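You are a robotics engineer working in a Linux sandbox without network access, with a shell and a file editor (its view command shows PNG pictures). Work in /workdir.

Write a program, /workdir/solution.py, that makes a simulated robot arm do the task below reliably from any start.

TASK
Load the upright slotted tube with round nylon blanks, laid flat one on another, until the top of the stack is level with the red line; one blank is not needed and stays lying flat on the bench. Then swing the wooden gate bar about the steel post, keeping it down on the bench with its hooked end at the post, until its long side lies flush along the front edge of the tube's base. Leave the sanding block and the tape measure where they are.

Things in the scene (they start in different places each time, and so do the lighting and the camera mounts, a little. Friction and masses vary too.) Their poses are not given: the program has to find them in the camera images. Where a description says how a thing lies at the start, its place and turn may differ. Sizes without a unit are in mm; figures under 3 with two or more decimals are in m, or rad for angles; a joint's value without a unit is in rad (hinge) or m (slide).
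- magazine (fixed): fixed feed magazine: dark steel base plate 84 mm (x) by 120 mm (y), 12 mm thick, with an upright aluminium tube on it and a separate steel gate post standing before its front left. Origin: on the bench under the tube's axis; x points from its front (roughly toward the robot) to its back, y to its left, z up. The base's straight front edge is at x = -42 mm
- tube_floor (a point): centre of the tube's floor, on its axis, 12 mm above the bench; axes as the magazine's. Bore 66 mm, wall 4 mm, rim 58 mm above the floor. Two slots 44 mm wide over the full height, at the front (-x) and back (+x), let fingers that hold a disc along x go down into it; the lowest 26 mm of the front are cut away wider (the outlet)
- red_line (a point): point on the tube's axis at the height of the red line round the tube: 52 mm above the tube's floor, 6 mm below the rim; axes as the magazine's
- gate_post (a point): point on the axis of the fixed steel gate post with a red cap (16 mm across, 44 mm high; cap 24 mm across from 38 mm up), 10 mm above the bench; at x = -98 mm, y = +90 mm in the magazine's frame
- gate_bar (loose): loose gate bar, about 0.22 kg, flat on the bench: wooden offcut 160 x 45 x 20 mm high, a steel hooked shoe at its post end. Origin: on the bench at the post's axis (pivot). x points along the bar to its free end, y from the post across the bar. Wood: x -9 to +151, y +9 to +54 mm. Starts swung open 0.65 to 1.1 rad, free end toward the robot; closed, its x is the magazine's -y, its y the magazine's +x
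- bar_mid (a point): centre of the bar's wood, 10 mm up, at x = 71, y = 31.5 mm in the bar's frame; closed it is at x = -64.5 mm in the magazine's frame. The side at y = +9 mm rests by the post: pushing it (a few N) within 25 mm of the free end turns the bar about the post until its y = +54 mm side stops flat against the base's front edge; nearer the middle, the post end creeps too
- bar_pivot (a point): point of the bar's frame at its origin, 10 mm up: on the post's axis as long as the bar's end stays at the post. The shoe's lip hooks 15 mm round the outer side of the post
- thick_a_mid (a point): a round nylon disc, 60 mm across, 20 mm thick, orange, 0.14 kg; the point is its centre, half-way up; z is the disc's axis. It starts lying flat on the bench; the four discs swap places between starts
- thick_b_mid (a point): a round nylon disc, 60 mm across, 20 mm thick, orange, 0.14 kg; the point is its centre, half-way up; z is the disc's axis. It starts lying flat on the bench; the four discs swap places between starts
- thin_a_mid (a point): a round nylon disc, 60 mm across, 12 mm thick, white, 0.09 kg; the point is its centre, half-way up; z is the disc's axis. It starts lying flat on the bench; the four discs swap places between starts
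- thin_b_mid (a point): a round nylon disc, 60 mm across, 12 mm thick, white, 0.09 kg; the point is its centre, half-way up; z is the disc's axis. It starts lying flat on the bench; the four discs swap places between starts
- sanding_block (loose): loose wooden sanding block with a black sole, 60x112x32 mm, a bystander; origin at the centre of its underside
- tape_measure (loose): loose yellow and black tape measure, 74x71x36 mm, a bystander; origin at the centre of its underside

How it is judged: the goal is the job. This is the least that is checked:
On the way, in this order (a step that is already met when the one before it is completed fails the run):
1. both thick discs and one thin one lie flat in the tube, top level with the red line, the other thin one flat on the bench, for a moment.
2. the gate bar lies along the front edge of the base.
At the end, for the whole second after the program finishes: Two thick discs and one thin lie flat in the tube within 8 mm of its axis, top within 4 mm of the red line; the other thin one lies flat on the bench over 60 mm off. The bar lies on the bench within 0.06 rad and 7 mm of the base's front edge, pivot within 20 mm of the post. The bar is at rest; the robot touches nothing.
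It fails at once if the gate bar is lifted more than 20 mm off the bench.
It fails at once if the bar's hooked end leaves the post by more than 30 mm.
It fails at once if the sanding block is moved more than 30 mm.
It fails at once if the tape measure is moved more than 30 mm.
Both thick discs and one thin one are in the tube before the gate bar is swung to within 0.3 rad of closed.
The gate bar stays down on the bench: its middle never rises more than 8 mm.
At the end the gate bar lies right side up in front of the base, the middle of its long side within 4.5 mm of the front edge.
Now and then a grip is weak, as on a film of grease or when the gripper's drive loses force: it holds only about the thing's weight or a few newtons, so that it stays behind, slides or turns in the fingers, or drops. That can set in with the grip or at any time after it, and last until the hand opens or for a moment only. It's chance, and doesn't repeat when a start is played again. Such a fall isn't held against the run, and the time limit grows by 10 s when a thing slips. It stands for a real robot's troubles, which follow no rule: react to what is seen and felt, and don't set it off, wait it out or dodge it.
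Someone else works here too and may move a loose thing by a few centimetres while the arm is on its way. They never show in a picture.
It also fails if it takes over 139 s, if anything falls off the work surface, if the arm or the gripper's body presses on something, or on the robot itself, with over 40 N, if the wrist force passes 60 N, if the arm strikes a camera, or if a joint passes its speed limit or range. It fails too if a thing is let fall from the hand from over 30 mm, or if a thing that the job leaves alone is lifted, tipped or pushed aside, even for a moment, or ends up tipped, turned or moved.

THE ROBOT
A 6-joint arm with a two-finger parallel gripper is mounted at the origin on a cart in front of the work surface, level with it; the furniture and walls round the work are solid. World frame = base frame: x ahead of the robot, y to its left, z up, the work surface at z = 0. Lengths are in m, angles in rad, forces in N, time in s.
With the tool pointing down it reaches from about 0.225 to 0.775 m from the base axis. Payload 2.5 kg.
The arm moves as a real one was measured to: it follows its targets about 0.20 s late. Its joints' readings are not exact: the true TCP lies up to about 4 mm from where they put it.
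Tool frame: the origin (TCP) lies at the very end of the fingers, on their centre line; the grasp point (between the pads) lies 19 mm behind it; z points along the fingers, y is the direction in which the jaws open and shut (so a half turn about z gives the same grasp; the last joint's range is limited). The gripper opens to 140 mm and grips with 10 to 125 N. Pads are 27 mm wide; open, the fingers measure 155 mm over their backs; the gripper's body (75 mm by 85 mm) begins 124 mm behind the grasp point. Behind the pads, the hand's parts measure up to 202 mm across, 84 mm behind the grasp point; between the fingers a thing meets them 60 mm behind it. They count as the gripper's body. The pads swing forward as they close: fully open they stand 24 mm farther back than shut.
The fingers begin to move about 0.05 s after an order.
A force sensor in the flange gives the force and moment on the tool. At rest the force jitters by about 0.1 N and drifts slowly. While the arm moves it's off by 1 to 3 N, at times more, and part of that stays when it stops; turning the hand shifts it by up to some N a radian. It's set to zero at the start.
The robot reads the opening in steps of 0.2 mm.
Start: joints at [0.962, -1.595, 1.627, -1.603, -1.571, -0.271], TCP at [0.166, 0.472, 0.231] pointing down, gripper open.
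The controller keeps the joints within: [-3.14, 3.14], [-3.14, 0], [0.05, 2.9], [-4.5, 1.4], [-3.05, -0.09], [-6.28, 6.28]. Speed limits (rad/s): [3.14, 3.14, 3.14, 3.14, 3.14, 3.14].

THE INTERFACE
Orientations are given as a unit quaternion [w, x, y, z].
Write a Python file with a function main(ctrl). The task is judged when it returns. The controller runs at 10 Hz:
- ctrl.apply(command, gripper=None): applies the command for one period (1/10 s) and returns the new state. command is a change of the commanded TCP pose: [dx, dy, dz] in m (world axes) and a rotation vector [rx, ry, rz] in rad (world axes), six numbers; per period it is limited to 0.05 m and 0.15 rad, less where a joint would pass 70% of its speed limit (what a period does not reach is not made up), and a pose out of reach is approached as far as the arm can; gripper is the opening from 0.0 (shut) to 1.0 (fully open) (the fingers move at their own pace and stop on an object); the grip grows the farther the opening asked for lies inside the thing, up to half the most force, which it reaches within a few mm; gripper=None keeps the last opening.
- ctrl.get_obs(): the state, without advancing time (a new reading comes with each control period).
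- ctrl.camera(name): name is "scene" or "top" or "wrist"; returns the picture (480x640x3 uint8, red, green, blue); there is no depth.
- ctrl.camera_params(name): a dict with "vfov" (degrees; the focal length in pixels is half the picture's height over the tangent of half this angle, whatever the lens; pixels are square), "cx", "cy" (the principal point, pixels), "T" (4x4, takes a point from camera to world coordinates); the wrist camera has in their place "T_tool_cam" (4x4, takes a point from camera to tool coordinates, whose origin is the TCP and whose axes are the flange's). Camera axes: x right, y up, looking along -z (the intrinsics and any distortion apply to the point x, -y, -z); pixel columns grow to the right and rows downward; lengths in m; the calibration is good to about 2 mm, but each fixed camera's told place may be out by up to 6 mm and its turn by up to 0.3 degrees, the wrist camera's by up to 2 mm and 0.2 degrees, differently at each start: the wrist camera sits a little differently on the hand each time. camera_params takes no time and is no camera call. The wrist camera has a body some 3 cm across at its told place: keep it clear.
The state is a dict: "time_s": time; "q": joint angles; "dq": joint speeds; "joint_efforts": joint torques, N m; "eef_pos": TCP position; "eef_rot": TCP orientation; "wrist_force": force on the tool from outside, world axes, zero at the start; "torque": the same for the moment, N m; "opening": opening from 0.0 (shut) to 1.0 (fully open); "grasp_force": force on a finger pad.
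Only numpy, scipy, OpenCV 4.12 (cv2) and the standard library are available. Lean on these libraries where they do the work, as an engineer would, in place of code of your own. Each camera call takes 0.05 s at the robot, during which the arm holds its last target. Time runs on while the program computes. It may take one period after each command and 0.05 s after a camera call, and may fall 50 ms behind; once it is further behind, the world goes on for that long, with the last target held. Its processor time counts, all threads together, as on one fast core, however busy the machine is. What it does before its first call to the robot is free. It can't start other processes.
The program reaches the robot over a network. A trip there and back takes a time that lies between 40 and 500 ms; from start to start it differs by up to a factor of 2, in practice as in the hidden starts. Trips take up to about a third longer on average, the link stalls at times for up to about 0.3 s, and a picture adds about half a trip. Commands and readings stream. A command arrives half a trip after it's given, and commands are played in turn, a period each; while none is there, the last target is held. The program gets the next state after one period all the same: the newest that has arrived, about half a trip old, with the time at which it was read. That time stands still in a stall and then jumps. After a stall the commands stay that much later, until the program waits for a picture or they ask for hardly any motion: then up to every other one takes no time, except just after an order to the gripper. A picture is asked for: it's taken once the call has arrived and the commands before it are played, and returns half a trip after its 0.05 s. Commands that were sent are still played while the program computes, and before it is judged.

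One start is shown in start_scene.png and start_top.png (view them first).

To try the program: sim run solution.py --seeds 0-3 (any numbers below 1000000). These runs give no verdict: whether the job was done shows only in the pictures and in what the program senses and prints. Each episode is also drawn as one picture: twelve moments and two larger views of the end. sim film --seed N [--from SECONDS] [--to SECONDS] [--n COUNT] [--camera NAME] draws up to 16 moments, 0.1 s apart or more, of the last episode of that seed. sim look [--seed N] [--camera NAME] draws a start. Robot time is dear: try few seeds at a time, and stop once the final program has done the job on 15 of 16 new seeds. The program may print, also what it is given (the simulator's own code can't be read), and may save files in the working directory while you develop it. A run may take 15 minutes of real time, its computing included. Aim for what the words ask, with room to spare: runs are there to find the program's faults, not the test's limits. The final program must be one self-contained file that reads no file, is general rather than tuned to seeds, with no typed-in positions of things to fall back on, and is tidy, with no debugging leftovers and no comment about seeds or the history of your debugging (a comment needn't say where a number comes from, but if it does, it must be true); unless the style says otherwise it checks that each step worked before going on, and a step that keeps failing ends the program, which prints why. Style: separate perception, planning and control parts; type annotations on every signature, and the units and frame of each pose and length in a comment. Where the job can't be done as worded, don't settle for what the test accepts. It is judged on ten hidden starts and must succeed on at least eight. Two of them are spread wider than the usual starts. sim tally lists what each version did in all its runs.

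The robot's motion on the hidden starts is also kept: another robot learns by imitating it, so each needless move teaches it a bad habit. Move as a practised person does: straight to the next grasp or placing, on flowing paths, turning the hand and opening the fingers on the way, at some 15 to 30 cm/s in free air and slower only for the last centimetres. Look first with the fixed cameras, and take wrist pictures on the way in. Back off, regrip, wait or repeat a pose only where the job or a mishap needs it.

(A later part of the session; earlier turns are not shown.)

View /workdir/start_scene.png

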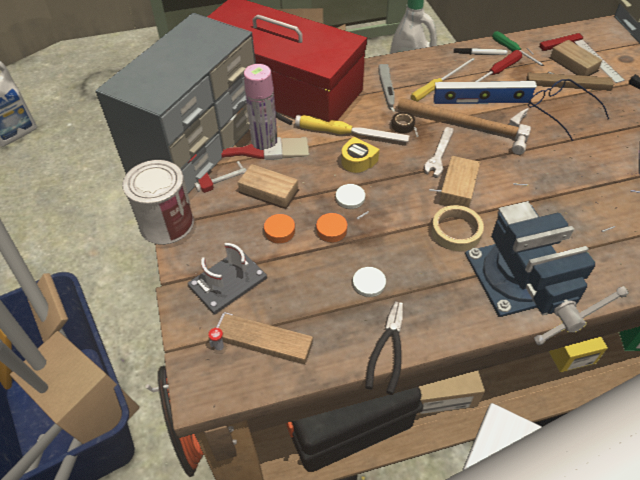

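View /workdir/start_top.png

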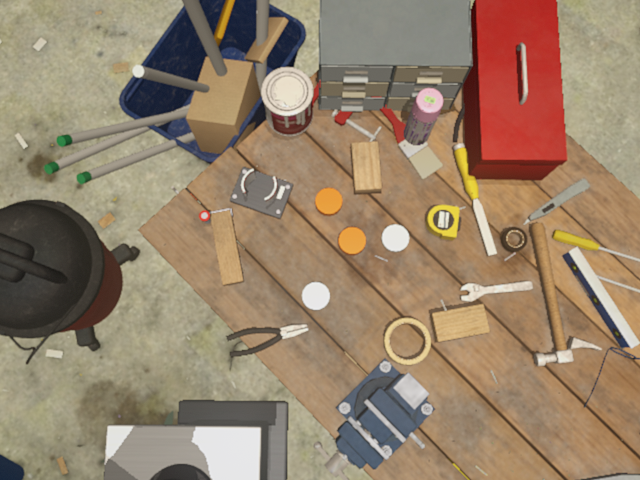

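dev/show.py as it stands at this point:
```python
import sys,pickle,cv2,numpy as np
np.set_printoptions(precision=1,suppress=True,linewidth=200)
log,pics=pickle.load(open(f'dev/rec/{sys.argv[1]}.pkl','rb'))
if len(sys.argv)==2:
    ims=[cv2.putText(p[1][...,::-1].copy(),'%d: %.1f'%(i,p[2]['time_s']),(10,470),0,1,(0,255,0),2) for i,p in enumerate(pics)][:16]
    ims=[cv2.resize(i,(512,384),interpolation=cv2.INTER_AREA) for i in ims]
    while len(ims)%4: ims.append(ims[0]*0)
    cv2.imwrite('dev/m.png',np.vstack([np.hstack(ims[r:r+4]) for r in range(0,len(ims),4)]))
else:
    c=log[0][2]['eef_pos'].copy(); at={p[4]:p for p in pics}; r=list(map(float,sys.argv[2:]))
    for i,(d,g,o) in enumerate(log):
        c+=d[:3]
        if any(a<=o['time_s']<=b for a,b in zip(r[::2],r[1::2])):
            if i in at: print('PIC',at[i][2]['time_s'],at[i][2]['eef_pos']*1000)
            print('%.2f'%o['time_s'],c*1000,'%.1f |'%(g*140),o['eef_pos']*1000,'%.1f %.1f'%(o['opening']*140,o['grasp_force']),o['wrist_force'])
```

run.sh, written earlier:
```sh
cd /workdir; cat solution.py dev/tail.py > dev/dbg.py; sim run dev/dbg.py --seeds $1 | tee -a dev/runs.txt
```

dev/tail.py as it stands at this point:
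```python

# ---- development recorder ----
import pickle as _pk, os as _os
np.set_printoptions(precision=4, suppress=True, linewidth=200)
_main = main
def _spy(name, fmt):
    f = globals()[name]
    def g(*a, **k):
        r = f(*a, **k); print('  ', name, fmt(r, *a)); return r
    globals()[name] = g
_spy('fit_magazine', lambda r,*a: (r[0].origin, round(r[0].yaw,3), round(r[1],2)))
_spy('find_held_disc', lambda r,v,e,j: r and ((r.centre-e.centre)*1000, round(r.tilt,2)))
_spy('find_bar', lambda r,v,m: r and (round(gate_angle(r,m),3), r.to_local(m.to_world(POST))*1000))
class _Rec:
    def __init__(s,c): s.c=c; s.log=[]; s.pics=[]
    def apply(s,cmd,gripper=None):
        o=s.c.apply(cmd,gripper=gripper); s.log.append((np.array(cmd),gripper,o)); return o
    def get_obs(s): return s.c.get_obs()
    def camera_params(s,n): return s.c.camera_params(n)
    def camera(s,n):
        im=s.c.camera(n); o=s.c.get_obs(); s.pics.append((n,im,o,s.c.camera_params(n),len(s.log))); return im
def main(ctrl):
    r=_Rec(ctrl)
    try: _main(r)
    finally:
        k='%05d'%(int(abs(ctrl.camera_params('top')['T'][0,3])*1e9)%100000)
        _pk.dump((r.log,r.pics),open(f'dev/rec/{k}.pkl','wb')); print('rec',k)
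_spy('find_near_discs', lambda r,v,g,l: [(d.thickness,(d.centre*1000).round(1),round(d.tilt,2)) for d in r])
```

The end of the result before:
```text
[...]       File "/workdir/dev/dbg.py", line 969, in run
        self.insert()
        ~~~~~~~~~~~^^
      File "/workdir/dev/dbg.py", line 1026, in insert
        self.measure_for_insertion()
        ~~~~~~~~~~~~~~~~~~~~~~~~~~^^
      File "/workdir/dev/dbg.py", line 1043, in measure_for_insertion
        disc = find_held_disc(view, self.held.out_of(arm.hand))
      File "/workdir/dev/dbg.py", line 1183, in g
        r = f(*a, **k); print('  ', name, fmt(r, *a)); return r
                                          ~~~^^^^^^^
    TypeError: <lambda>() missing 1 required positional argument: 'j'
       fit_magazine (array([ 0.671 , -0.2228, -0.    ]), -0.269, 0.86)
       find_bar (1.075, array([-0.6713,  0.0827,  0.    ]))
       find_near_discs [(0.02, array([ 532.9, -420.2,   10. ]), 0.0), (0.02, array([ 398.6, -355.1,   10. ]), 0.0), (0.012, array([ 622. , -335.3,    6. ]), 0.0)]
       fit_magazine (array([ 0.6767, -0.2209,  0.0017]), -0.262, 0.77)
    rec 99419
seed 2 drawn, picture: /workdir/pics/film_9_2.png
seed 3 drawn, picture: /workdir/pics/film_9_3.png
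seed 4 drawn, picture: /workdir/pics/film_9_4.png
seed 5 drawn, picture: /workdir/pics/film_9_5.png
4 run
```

```bash
cd /workdir; sed -i 's/lambda r,v,e,j:/lambda r,v,e:/' dev/tail.py; bash dev/run.sh 3 > dev/o.txt; cat dev/o.txt; grep -q Done dev/o.txt && bash dev/run.sh 4-6
```

```text
seed 3: ran (36.73 s, 0.68 s of it while the program computed)
  peaks (forces smoothed over 0.04 s; joint_speed as a share of its limit): {'wrist_N': 8.17, 'joint_speed': 0.3}; upsets: ['thick_a was moved 25 mm at 3.6 s']
  printed:
       fit_magazine (array([ 0.6095, -0.1518, -0.    ]), -0.144, 0.89)
       find_bar (1.028, array([3.4029, 0.7553, 0.    ]))
       find_near_discs [(0.02, array([ 454.4, -355.2,   10. ]), 0.0), (0.012, array([ 567.6, -363.3,    6. ]), 0.0)]
       fit_magazine (array([ 0.6123, -0.1475,  0.002 ]), -0.143, 0.65)
       find_held_disc (array([ 1.0761,  1.5377, -0.    ]), 0.0)
       find_near_discs [(0.02, array([ 473.9, -482.1,   12. ]), 0.0), (0.012, array([ 565.4, -361.8,    8. ]), 0.0)]
       fit_magazine (array([ 0.6142, -0.1422,  0.0031]), -0.143, 0.62)
       find_held_disc (array([ 0.9754,  1.381 , -0.    ]), 0.0)
       find_near_discs [(0.012, array([ 470.7, -207.9,    8. ]), 0.0)]
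       fit_magazine (array([ 0.6171, -0.1486,  0.0043]), -0.142, 0.64)
       find_held_disc (array([ 0.7865,  0.354 , -0.    ]), 0.0)
       fit_magazine (array([ 0.6074, -0.145 ,  0.0026]), -0.14, 0.57)
       find_bar (1.025, array([0.1078, 0.3962, 0.    ]))
       find_near_discs []
       fit_magazine (array([ 0.6123, -0.147 ,  0.0044]), -0.14, 0.62)
       find_bar (-0.003, array([-0.7671, -1.8565,  0.    ]))
       find_near_discs []
    Done: the stack is at the red line; the bar lies -0.1 mm and -0.003 rad from the base's edge.
    rec 12455
seed 3 drawn, picture: /workdir/pics/film_10_3.png
1 run
seed 4: ran (37.02 s, 1.2 s of it while the program computed)
  peaks (forces smoothed over 0.04 s; joint_speed as a share of its limit): {'wrist_N': 10.94, 'joint_speed': 0.25}
  printed:
       fit_magazine (array([ 0.6192, -0.14  , -0.    ]), -0.354, 0.92)
       find_bar (1.024, array([4.4612, 1.2583, 0.    ]))
       find_near_discs [(0.02, array([ 485.4, -204.2,   10. ]), 0.0), (0.012, array([ 479.8, -323.6,    6. ]), 0.0)]
       fit_magazine (array([ 0.6287, -0.1394,  0.0006]), -0.342, 0.75)
       find_held_disc (array([ 1.2472,  0.2761, -0.    ]), 0.0)
       find_near_discs [(0.02, array([ 567.6, -421.2,   10.6]), 0.0), (0.012, array([ 572.6, -304.5,    6.6]), 0.0), (0.012, array([ 477.6, -322.5,    6.6]), 0.0)]
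       fit_magazine (array([ 0.6295, -0.1346,  0.0022]), -0.343, 0.73)
       find_held_disc (array([ 0.781 , -0.3147, -0.    ]), 0.0)
       find_near_discs [(0.012, array([ 573.4, -304.3,    6.6]), 0.0)]
       fit_magazine (array([ 0.6299, -0.1349,  0.0032]), -0.342, 0.74)
       find_held_disc (array([ 0.4316, -1.8067, -5.2525]), 0.0)
       fit_magazine (array([ 0.6247, -0.1362,  0.0005]), -0.34, 0.58)
       find_bar (1.026, array([ 0.5511, -2.1696,  0.    ]))
       find_near_discs []
       fit_magazine (array([ 0.6287, -0.1388,  0.0044]), -0.341, 0.6)
       find_bar (-0.001, array([-0.4292, -1.7489, -0.    ]))
       find_near_discs []
    Done: the stack is at the red line; the bar lies 0.2 mm and -0.001 rad from the base's edge.
    rec 80296
seed 5: ran (37.48 s, 0.76 s of it while the program computed)
  peaks (forces smoothed over 0.04 s; joint_speed as a share of its limit): {'wrist_N': 8.13, 'joint_speed': 0.28}
  printed:
       fit_magazine (array([ 0.671 , -0.2228, -0.    ]), -0.269, 0.86)
       find_bar (1.075, array([-0.6713,  0.0827,  0.    ]))
       find_near_discs [(0.02, array([ 532.9, -420.2,   10. ]), 0.0), (0.02, array([ 398.5, -355.2,   10. ]), 0.0), (0.012, array([ 622. , -335.3,    6. ]), 0.0)]
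       fit_magazine (array([ 0.6767, -0.2209,  0.0018]), -0.263, 0.76)
       find_held_disc (array([ 1.6609,  0.6209, -0.    ]), 0.0)
       find_near_discs [(0.02, array([ 397.7, -354.2,   11.8]), 0.0), (0.012, array([ 452. , -270.7,    7.8]), 0.0)]
       fit_magazine (array([ 0.6831, -0.219 ,  0.0027]), -0.262, 0.72)
       find_held_disc (array([ 1.3287, -0.5512, -0.    ]), 0.0)
       find_near_discs [(0.02, array([ 676.7, -220.6,   41.3]), 0.0), (0.012, array([ 620.6, -335.3,    7.8]), 0.0)]
       fit_magazine (array([ 0.6781, -0.2176,  0.0053]), -0.263, 0.75)
       find_held_disc (array([ 1.5758,  0.5427, -0.    ]), 0.0)
       fit_magazine (array([ 0.6721, -0.2179,  0.0009]), -0.262, 0.55)
       find_bar (1.116, array([ 1.2137, -4.1199,  0.    ]))
       find_near_discs []
       fit_magazine (array([ 0.6766, -0.2202,  0.0042]), -0.265, 0.53)
       find_bar (-0.004, array([-1.1731, -1.6296,  0.    ]))
       find_near_discs [(0.012, array([ 452.3, -271.2,    7.8]), 0.0)]
    Done: the stack is at the red line; the bar lies 0.1 mm and -0.004 rad from the base's edge.
    rec 99419
seed 6: ran (37.53 s, 0.85 s of it while the program computed)
  peaks (forces smoothed over 0.04 s; joint_speed as a share of its limit): {'wrist_N': 9.56, 'joint_speed': 0.26}
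  printed:
       fit_magazine (array([ 0.6745, -0.1286,  0.    ]), -0.225, 0.88)
       find_bar (0.946, array([3.7115, 1.252 , 0.    ]))
       find_near_discs [(0.02, array([ 495.3, -213.5,   10. ]), 0.0), (0.012, array([ 451.6, -291.9,    6. ]), 0.0)]
       fit_magazine (array([ 0.6769, -0.1277,  0.0037]), -0.226, 0.74)
       find_held_disc (array([ 1.888 ,  2.3022, -0.    ]), 0.0)
       find_near_discs [(0.02, array([ 528.9, -341.6,   13.7]), 0.0), (0.012, array([ 450.6, -291. ,    9.7]), 0.0)]
       fit_magazine (array([ 0.6801, -0.1241,  0.0055]), -0.234, 0.79)
       find_held_disc (array([ 1.8848,  2.4023, -0.    ]), 0.0)
       find_near_discs [(0.012, array([ 449.6, -290. ,    9.7]), 0.0)]
       fit_magazine (array([ 0.6819, -0.1248,  0.0049]), -0.226, 0.75)
       find_held_disc (array([ 1.4681, -1.0681, -5.3235]), 0.0)
       fit_magazine (array([ 0.6726, -0.1255,  0.0039]), -0.224, 0.65)
       find_bar (0.956, array([ 0.4977, -1.6635,  0.    ]))
       find_near_discs []
       fit_magazine (array([ 0.6767, -0.1272,  0.0061]), -0.225, 0.65)
       find_bar (-0.004, array([-0.7611, -1.5997,  0.    ]))
       find_near_discs []
    Done: the stack is at the red line; the bar lies 0.1 mm and -0.004 rad from the base's edge.
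    rec 79476
seed 4 drawn, picture: /workdir/pics/film_13_4.png
seed 5 drawn, picture: /workdir/pics/film_13_5.png
seed 6 drawn, picture: /workdir/pics/film_13_6.png
3 run
```

View /workdir/pics/film_13_6.png

```bash
cd /workdir; python3 dev/t2.py 80296 99419 79476 | grep -E 'mag|=='; cp dev/m.png dev/z.png; python3 dev/show.py 79476; python3 dev/show.py 79476 21 37
```

View /workdir/dev/m.png

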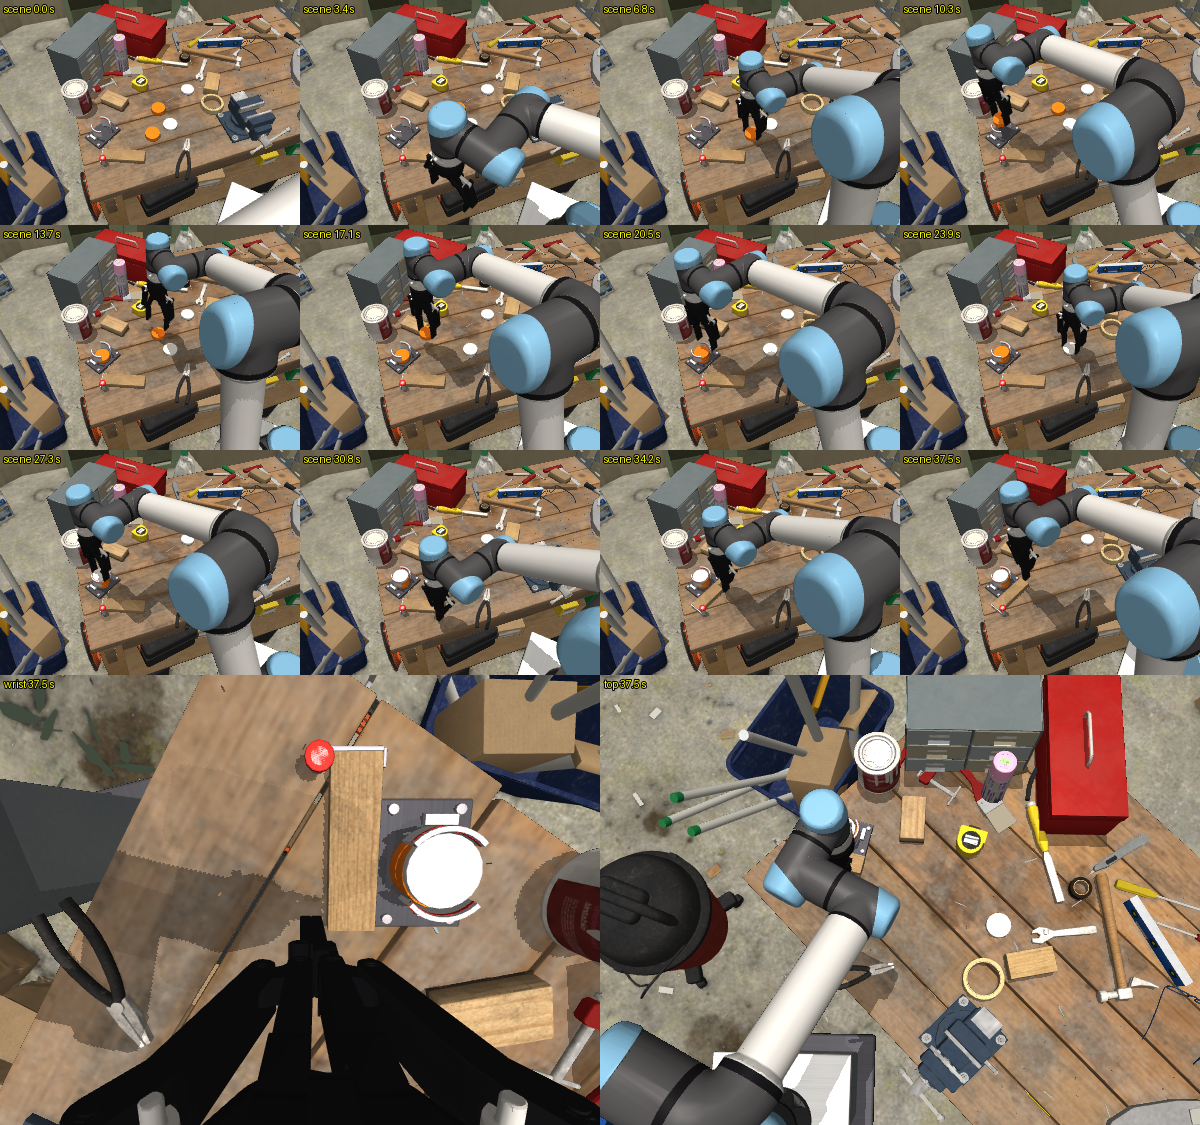

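```text
== 80296
2 mag [ 628.7 -139.4    0.6] 0.75 st3 [-4.7  0.2 18.3] 0.38 HELD [-0.2  1.   4. ] 0.93
4 mag [ 629.5 -134.6    2.2] 0.73 st1* [-0.4  1.3 -3. ] 1.00 st2 [ -0.4   1.3 -23. ] 1.00 HELD [-0.9  1.   3.6] 0.92
6 mag [ 629.9 -134.9    3.2] 0.75 st1 [-0.1  1.2 17.6] 1.00 st2* [-0.1  1.2 -2.5] 1.00 HELD [-1.6  1.   4.8] 0.72
7 mag [ 624.7 -136.2    0.4] 0.57 st3* [-3.   2.6  7.6] 0.50 BAR 0.55 1.026 gap 87.2 [ 0.5 -2.2  0. ]
8 mag [ 628.7 -138.8    4.3] 0.60 st3* [ 1.2  1.3 -1.7] 0.76 BAR 0.59 -0.001 gap 0.3 [-0.4 -1.7 -0. ]
== 99419
2 mag [ 676.7 -220.9    1.8] 0.76 HELD [0.4 1.4 0.7] 0.89
4 mag [ 683.1 -219.     2.7] 0.72 st1* [ 2.4  0.9 -6.4] 0.92 st2 [  2.4   0.8 -26.3] 0.92 HELD [-1.1  1.3  2.2] 0.85
6 mag [ 678.1 -217.6    5.3] 0.77 st1 [ 0.2  0.6 17.6] 1.00 st2* [ 0.2  0.6 -2.4] 1.00 HELD [-0.9  1.5  1.7] 0.89
7 mag [ 672.1 -217.9    1. ] 0.55 st3* [-1.5  0.4  3. ] 0.76 BAR 0.49 1.116 gap 93.1 [ 1.4 -3.9  0. ]
8 mag [ 676.6 -220.1    4.4] 0.53 st3* [-0.5 -0.7  0.8] 0.68 BAR 0.58 -0.004 gap 0.1 [-1.2 -1.6  0. ]
== 79476
2 mag [ 676.9 -127.7    3.7] 0.74 st3 [-4.3 -0.3 17.8] 0.37 HELD [0.4 1.6 0.5] 0.79
4 mag [ 680.1 -124.1    5.5] 0.79 st1* [ 0.9 -0.3 -4.7] 0.94 st2 [  1.   -0.3 -24.8] 0.94 HELD [0.7 1.6 0.6] 0.83
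6 mag [ 681.9 -124.8    4.9] 0.77 st1 [ 0.2 -0.5 17.6] 0.78 st2* [ 0.1 -0.5 -2.3] 0.78 HELD [-0.7  1.7  1.6] 0.75
7 mag [ 672.6 -125.5    3.8] 0.65 st3* [-3.6  2.7  8.4] 0.54 BAR 0.54 0.955 gap 81.4 [ 0.5 -1.6  0. ]
8 mag [ 676.7 -127.2    6.1] 0.63 st3* [ 0.9  1.1 -1.8] 0.75 BAR 0.60 -0.004 gap 0.1 [-0.8 -1.6  0. ]
21.00 [ 453.2 -289.2   69. ] 86.0 | [ 579.7 -199.7   87.3] 86.0 0.0 [-1.   0.4  0.3]
21.07 [ 450.6 -291.    68.7] 86.0 | [ 563.6 -211.3   85. ] 86.0 0.0 [-0.1  0.2 -0.4]
21.21 [ 450.6 -291.    68.7] 86.0 | [ 534.7 -232.    80.9] 86.0 0.0 [-0.7  0.6 -0.5]
21.31 [ 450.6 -291.    68.7] 86.0 | [ 513.2 -247.4   77.8] 86.0 0.0 [-0.4  0.5 -0.2]
21.38 [ 450.6 -291.    68.7] 86.0 | [ 497.9 -258.3   75.5] 86.0 0.0 [-0.3  0.5  0.2]
PIC 22.0667 [ 450.7 -290.9   68.7]
22.23 [ 450.4 -290.9   65.4] 86.0 | [ 450.6 -291.    68.7] 86.0 0.0 [-0.9  0.7  0.1]
22.27 [ 449.9 -290.4   55.7] 86.0 | [ 450.6 -291.    68.7] 86.0 0.0 [-0.8  0.7  0.1]
22.40 [ 449.5 -290.    39.6] 86.0 | [ 450.6 -291.    68.7] 86.0 0.0 [-0.9  0.7  0.1]
22.53 [ 449.5 -290.    25.6] 86.0 | [ 450.6 -291.1   68.7] 86.0 0.0 [-0.5  0.7  0.1]
22.62 [ 449.5 -290.    15.8] 86.0 | [ 450.6 -291.1   68.5] 86.0 0.0 [-0.7  0.6  0.1]
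22.68 [ 449.5 -290.     6.9] 86.0 | [ 450.6 -291.    67.8] 86.0 0.0 [-0.5  0.9  0.3]
22.77 [ 449.5 -290.     3.7] 86.0 | [ 450.4 -290.9   64. ] 86.0 0.0 [-0.8  0.2  0.8]
22.92 [ 449.5 -290.     3.7] 86.0 | [ 450.1 -290.6   51. ] 86.0 0.0 [-0.7  0.8  0.9]
23.01 [ 449.5 -290.     3.7] 86.0 | [ 449.9 -290.4   39.4] 86.0 0.0 [-0.7  0.9  0.2]
23.13 [ 449.5 -290.     3.7] 58.0 | [ 449.7 -290.1   24.6] 86.0 0.0 [-1.1  0.  -0.1]
23.23 [ 449.5 -290.     3.7] 58.0 | [ 449.6 -290.1   15.6] 86.0 0.0 [-0.6 -0.1  0.3]
23.33 [ 449.5 -290.     7.1] 58.0 | [ 449.5 -290.     8.6] 86.0 0.0 [-0.7  0.3 -0.3]
23.43 [ 449.5 -290.    17.4] 58.0 | [ 449.5 -290.     5.7] 86.0 0.0 [-0.9  0.3 -0.1]
23.52 [ 449.5 -290.    34.5] 58.0 | [ 449.5 -290.     4.5] 78.0 0.0 [-0.9  0.   0. ]
23.62 [ 451.3 -289.1   52.5] 58.0 | [ 449.6 -290.1    4.1] 58.7 13.4 [-1.8  1.1  8.1]
23.70 [ 457.7 -285.7   64.5] 58.0 | [ 449.7 -290.1    4.2] 58.5 14.2 [-1.6  1.1  5.6]
23.83 [ 469.3 -279.7   72.2] 58.0 | [ 449.4 -289.9    6. ] 58.5 14.1 [-0.9  0.4 -1.7]
23.93 [ 487.4 -270.3   76.4] 58.0 | [ 449.5 -289.9   11.7] 58.5 14.1 [-0.5  0.1 -2. ]
24.03 [ 510.9 -258.1   81.1] 58.0 | [ 449.5 -289.9   21.6] 58.5 14.1 [-0.4  0.4 -1.7]
24.12 [ 535.  -245.5   86.1] 58.0 | [ 450.3 -289.7   34.6] 58.5 14.1 [-0.6 -0.5 -0.7]
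24.19 [ 559.2 -232.9   91. ] 58.0 | [ 452.1 -289.    44.5] 58.5 14.1 [-1.2 -0.  -0.5]
24.33 [ 580.1 -222.1   95.2] 58.0 | [ 460.9 -284.6   61.7] 58.5 14.1 [-1.9 -0.6 -0.1]
24.43 [ 595.1 -214.3   98.2] 58.0 | [ 473.1 -278.4   69.6] 58.5 14.1 [-2.  -0.1 -1. ]
24.51 [ 604.  -209.6  100.1] 58.0 | [ 485.9 -271.9   74.2] 58.5 14.1 [-1.7  0.1 -1.1]
24.61 [ 607.  -208.1  100.7] 58.0 | [ 506.6 -261.4   79.7] 58.5 14.1 [-1.   1.  -0.2]
24.70 [ 607.  -208.1  100.7] 58.0 | [ 527.4 -250.7   84.3] 58.5 14.1 [-1.6 -0.3 -1. ]
PIC 25.35 [ 606.2 -208.5  100.4]
25.48 [ 609.  -205.8  100.7] 58.0 | [ 606.8 -208.2  100.5] 58.5 14.1 [-0.8  0.3 -0.5]
25.57 [ 614.8 -198.8  100.7] 58.0 | [ 606.9 -208.1  100.6] 58.5 14.1 [-0.7  0.3 -0.9]
25.68 [ 624.5 -187.3  100.7] 58.0 | [ 607.  -208.   100.6] 58.5 14.1 [-0.8  0.4 -0.8]
25.76 [ 638.1 -171.1  100.7] 58.0 | [ 607.  -208.1  100.6] 58.5 14.1 [-0.7  0.4 -0.8]
25.84 [ 652.9 -153.4  100.7] 58.0 | [ 607.1 -207.9  100.6] 58.5 14.1 [-0.7  0.2 -0.7]
25.98 [ 664.  -140.2  100.7] 58.0 | [ 609.1 -205.6  100.6] 58.5 14.1 [-1.4 -0.4 -0.7]
26.01 [ 671.1 -131.7   99.7] 58.0 | [ 609.9 -204.6  100.6] 58.5 14.1 [-1.5 -0.5 -0.8]
26.16 [ 674.6 -127.5   94.5] 58.0 | [ 618.9 -194.1  100.6] 58.5 14.1 [-1.4 -1.  -0.9]
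26.27 [ 675.4 -126.6   85.5] 58.0 | [ 630.9 -180.1  100.6] 58.5 14.1 [-0.7 -1.  -1.1]
26.35 [ 675.4 -126.6   76.9] 58.0 | [ 640.1 -169.3  100.7] 58.5 14.1 [-0.4  0.7 -2. ]
26.48 [ 675.4 -126.6   72.5] 58.0 | [ 654.1 -152.5  100.6] 58.5 14.1 [-0.9 -0.1 -0.8]
26.54 [ 675.4 -126.6   68.8] 58.0 | [ 659.6 -145.9  100.4] 58.5 14.1 [-0.8  0.4 -0.3]
26.62 [ 675.4 -126.6   65.1] 58.0 | [ 665.5 -138.7   99.5] 58.5 14.1 [-0.8  0.7 -0.5]
26.78 [ 675.4 -126.6   62.5] 58.0 | [ 672.9 -129.7   91.8] 58.5 14.1 [-0.7  1.   0.2]
26.88 [ 675.4 -126.6   62.5] 58.0 | [ 674.4 -127.7   84.4] 58.5 14.1 [-0.3  0.1 -0.8]
26.98 [ 675.4 -126.6   62.5] 58.0 | [ 674.9 -127.    78.4] 58.5 14.1 [-0.5  0.4 -0.9]
27.03 [ 675.4 -126.6   62.5] 72.0 | [ 675.1 -126.8   75.3] 58.5 14.1 [-0.9 -0.  -0.6]
27.17 [ 675.4 -126.6   65.5] 72.0 | [ 675.3 -126.7   69.5] 58.5 14.1 [-0.2  0.3 -0.3]
27.28 [ 675.4 -126.6   74.3] 72.0 | [ 675.3 -126.6   65.4] 58.5 14.1 [-0.7  0.3 -0.5]
27.38 [ 674.9 -126.4   87.5] 72.0 | [ 675.3 -126.6   63.6] 58.5 14.1 [-1.   0.1 -0.4]
27.47 [ 670.8 -124.9   96.1] 72.0 | [ 675.3 -126.5   62.9] 62.5 0.0 [-0.7  0.2  0.4]
27.55 [ 662.5 -121.8  100.3] 72.0 | [ 675.3 -126.6   62.7] 71.8 0.0 [-0.7  0.4  0.3]
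27.68 [ 648.6 -116.6  100.7] 72.0 | [ 675.3 -126.6   64. ] 72.0 0.0 [-0.5  0.  -0.5]
27.78 [ 629.  -109.3  100.7] 72.0 | [ 675.2 -126.6   68.8] 72.0 0.0 [-0.8 -0.2 -0.5]
27.88 [ 605.5 -100.6  100.7] 0.0 | [ 675.1 -126.5   76.7] 72.0 0.0 [-0.5 -0.3 -0.3]
27.98 [586.2 -93.3 100.7] 0.0 | [ 673.4 -126.    86.3] 72.0 0.0 [ 0.  -0.8  0.2]
28.06 [572.3 -88.2 100.7] 0.0 | [ 669.7 -124.6   92.7] 72.0 0.0 [-0.  -0.1  0.4]
28.16 [564.  -85.1 100.7] 0.0 | [ 661.4 -121.5   97.5] 72.0 0.0 [0.2 0.1 0.7]
28.24 [561.3 -84.1 100.7] 0.0 | [ 650.8 -117.5   99.4] 72.0 0.0 [-0.2  0.2  0.1]
28.38 [561.3 -84.1 100.7] 0.0 | [ 626.9 -108.6  100.7] 41.4 0.0 [ 0.2 -0.3  0.5]
PIC 29.0 [562.1 -84.3 100.8]
29.21 [558.2 -83.   99.7] 0.0 | [561.4 -84.1 100.7] 0.0 0.0 [-0.5 -0.2  0. ]
29.29 [548.9 -79.8  96.6] 0.0 | [561.3 -84.1 100.7] 0.0 0.0 [-0.6 -0.2  0.1]
29.38 [533.3 -74.5  91.4] 0.0 | [561.3 -84.1 100.7] 0.0 0.0 [-0.7  0.  -0.1]
29.51 [511.7 -67.   84.3] 0.0 | [561.3 -84.1 100.7] 0.0 0.0 [-0.9  0.1  0.1]
29.61 [490.4 -59.7  77.2] 0.0 | [560.8 -83.9 100.5] 0.0 0.0 [-0.  -0.1 -0. ]
29.69 [475.5 -54.6  71.6] 0.0 | [558.7 -83.2  99.8] 0.0 0.0 [-0.  -0.6  0.1]
29.81 [467.3 -51.8  63.1] 0.0 | [552.5 -81.1  97.8] 0.0 0.0 [ 0.1 -0.6  0.4]
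29.91 [464.5 -50.8  49.9] 0.0 | [542.5 -77.7  94.5] 0.0 0.0 [0.2 0.5 0.5]
30.00 [464.5 -50.8  34.5] 0.0 | [528.8 -73.   90.1] 0.0 0.0 [-0.3  0.1  0.2]
30.11 [464.5 -50.8  24.1] 0.0 | [511.8 -67.1  84.6] 0.0 0.0 [-0.7  0.2 -0.2]
30.20 [464.7 -51.3  14.9] 0.0 | [496.4 -61.8  79.3] 0.0 0.0 [-1.5  0.7 -0.3]
30.28 [466.6 -55.9  10.9] 0.0 | [484.3 -57.6  73.9] 0.0 0.0 [-0.6  0.6  1. ]
30.37 [469.6 -63.2  10.7] 0.0 | [475.6 -54.6  67.2] 0.0 0.0 [-1.6  0.1  1. ]
30.51 [473.1 -70.3  10.7] 0.0 | [467.9 -52.   50.7] 0.0 0.0 [-1.5 -0.1 -0. ]
30.60 [477.  -77.2  10.7] 0.0 | [466.  -51.3  39.1] 0.0 0.0 [-1.2  0.3 -0.3]
30.71 [481.3 -83.8  10.7] 0.0 | [465.2 -51.2  27.1] 0.0 0.0 [-0.6  1.1 -0.5]
30.79 [486.  -90.2  10.7] 0.0 | [465.3 -52.2  19.9] 0.0 0.0 [-1.1  0.9 -0.5]
30.84 [491.1 -96.3  10.7] 0.0 | [465.9 -53.7  16.8] 0.0 0.0 [-0.5  0.8 -0.6]
30.98 [ 496.5 -102.1   10.7] 0.0 | [468.8 -60.9  12.3] 0.0 0.0 [-0.8  0.6 -0.2]
31.06 [ 502.2 -107.6   10.7] 0.0 | [471.1 -65.7  11.4] -0.0 0.0 [-0.9  0.8  0.3]
31.12 [ 508.3 -112.7   10.7] 0.0 | [473.4 -70.2  11.1] -0.0 0.1 [-1.3  0.4 -0.4]
31.31 [ 514.6 -117.5   10.7] 0.0 | [480.8 -82.4  10.8] -0.0 0.1 [-1.5  0.9  0.2]
31.41 [ 521.2 -121.9   10.7] 0.0 | [485.4 -88.8  10.7] -0.0 0.1 [-1.3  0.6  0.2]
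31.49 [ 528.  -125.9   10.7] 0.0 | [489.5 -93.9  10.7] -0.0 0.1 [-1.5  0.7  0. ]
31.55 [ 535.1 -129.5   10.7] 0.0 | [492.6 -97.4  10.8] -0.0 0.1 [-1.8  0.2 -0.6]
31.71 [ 542.3 -132.7   10.7] 0.0 | [ 501.4 -106.3   10.8] -0.0 0.1 [-1.4  0.5  0.3]
31.81 [ 549.8 -135.4   10.7] 0.0 | [ 507.3 -111.5   10.7] -0.0 0.1 [-1.8  0.4  0.3]
31.87 [ 557.3 -137.8   10.7] 0.0 | [ 510.9 -114.3   10.8] -0.0 0.1 [-1.1  0.2  0.4]
31.99 [ 565.  -139.7   10.7] 0.0 | [ 519.  -120.1   10.7] -0.0 0.1 [-1.4  0.5  0.4]
32.11 [ 571.3 -140.9   10.7] 0.0 | [ 526.9 -124.9   10.7] -0.0 0.1 [-1.3  0.3  1. ]
32.19 [ 572.5 -141.1   10.7] 0.0 | [ 532.7 -128.    10.7] -0.0 0.1 [-1.5  0.6  0.4]
32.28 [ 573.3 -141.3   10.7] 0.0 | [ 539.3 -131.    10.8] -0.0 0.1 [-1.7 -0.1  0. ]
32.41 [ 574.  -141.5   10.7] 0.0 | [ 548.4 -134.7   10.8] -0.0 0.1 [-1.1  0.2  0.7]
32.46 [ 574.8 -141.7   10.7] 0.0 | [ 552.2 -136.    10.8] -0.0 0.1 [-1.4  0.9  0.6]
32.56 [ 575.5 -141.8   10.7] 0.0 | [ 559.7 -138.2   10.8] -0.0 0.1 [-1.   0.2  0.2]
32.71 [ 575.5 -141.8   10.7] 0.0 | [ 568.3 -140.2   10.8] -0.0 0.1 [-1.  -0.  -0.1]
32.78 [ 575.5 -141.8   10.7] 0.0 | [ 570.5 -140.7   10.7] -0.0 0.1 [-0.9  0.6 -0. ]
32.86 [ 575.5 -141.8   10.7] 0.0 | [ 571.9 -141.    10.6] -0.0 0.1 [-1.   1.   0.3]
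32.99 [ 575.5 -141.8   10.7] 0.0 | [ 573.5 -141.3   10.7] -0.0 0.2 [-1.2  0.9 -0.1]
33.08 [ 575.5 -141.8   10.7] 0.0 | [ 574.4 -141.5   10.7] -0.0 0.1 [-0.8  0.3  0.2]
33.20 [ 575.5 -141.8   10.7] 0.0 | [ 575.  -141.7   10.6] -0.0 1.2 [-2.9  1.3  1.5]
33.30 [ 575.5 -141.8   10.7] 0.0 | [ 575.1 -141.7   10.6] -0.0 1.5 [-4.   1.6  2.3]
33.34 [ 575.5 -141.8   10.7] 0.0 | [ 575.2 -141.6   10.6] -0.0 1.4 [-3.7  1.6  2.1]
33.50 [ 576.1 -142.    10.7] 0.0 | [ 575.2 -141.6   10.6] -0.0 1.6 [-4.   1.6  2.7]
33.59 [ 576.1 -142.    10.7] 0.0 | [ 575.2 -141.7   10.6] -0.0 1.7 [-4.2  1.5  2.2]
33.68 [ 576.1 -142.    10.7] 0.0 | [ 575.2 -141.7   10.6] -0.0 1.7 [-4.2  1.7  2.1]
33.77 [ 576.1 -142.    10.7] 0.0 | [ 575.2 -141.7   10.6] -0.0 1.7 [-4.   1.7  2.2]
33.90 [ 576.1 -142.    10.7] 0.0 | [ 575.3 -141.7   10.6] -0.0 1.7 [-4.1  1.7  2.5]
34.01 [ 576.1 -142.    10.7] 0.0 | [ 575.4 -141.7   10.6] -0.0 1.7 [-3.8  1.7  2.6]
34.08 [ 576.1 -142.    10.7] 0.0 | [ 575.6 -141.7   10.6] -0.0 2.2 [-5.1  2.2  3.3]
34.21 [ 576.1 -142.    10.7] 0.0 | [ 575.6 -141.7   10.6] -0.0 2.7 [-5.9  2.6  4.1]
34.31 [ 573.3 -141.3   11.6] 0.0 | [ 575.6 -141.7   10.6] -0.0 2.9 [-6.2  2.6  4.5]
34.40 [ 566.7 -139.8   14.8] 0.0 | [ 575.6 -141.7   10.6] -0.0 2.9 [-6.1  2.8  4.4]
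34.50 [ 564.4 -139.3   21.4] 0.0 | [ 575.7 -141.7   10.7] -0.0 2.9 [-6.2  2.4  4.6]
34.57 [ 564.4 -139.3   33.8] 0.0 | [ 575.6 -141.7   10.6] -0.0 2.9 [-6.3  2.7  4.6]
34.67 [ 564.4 -139.3   52.2] 0.0 | [ 575.6 -141.7   10.6] -0.0 2.9 [-6.3  2.5  4.7]
34.81 [ 564.4 -139.3   73.2] 0.0 | [ 575.  -141.7   10.9] -0.0 0.0 [-0.6 -0.  -0.2]
34.90 [ 564.4 -139.3   88.5] 0.0 | [ 572.4 -141.1   12.1] -0.0 0.0 [-0.3  0.4 -0.4]
35.01 [ 564.4 -139.3   97.6] 0.0 | [ 568.3 -140.1   15.7] -0.0 0.0 [-0.9  0.1 -0.1]
35.09 [ 564.4 -139.3  100.7] 0.0 | [ 566.2 -139.7   21.2] -0.0 0.0 [-0.5  0.6 -0.7]
35.21 [ 564.4 -139.3  100.7] 0.0 | [ 565.  -139.4   34.5] -0.0 0.0 [-0.4  0.8 -1. ]
35.30 [ 564.4 -139.3  100.7] 0.0 | [ 564.8 -139.4   49.4] -0.0 0.0 [-0.5  1.  -0.5]
```

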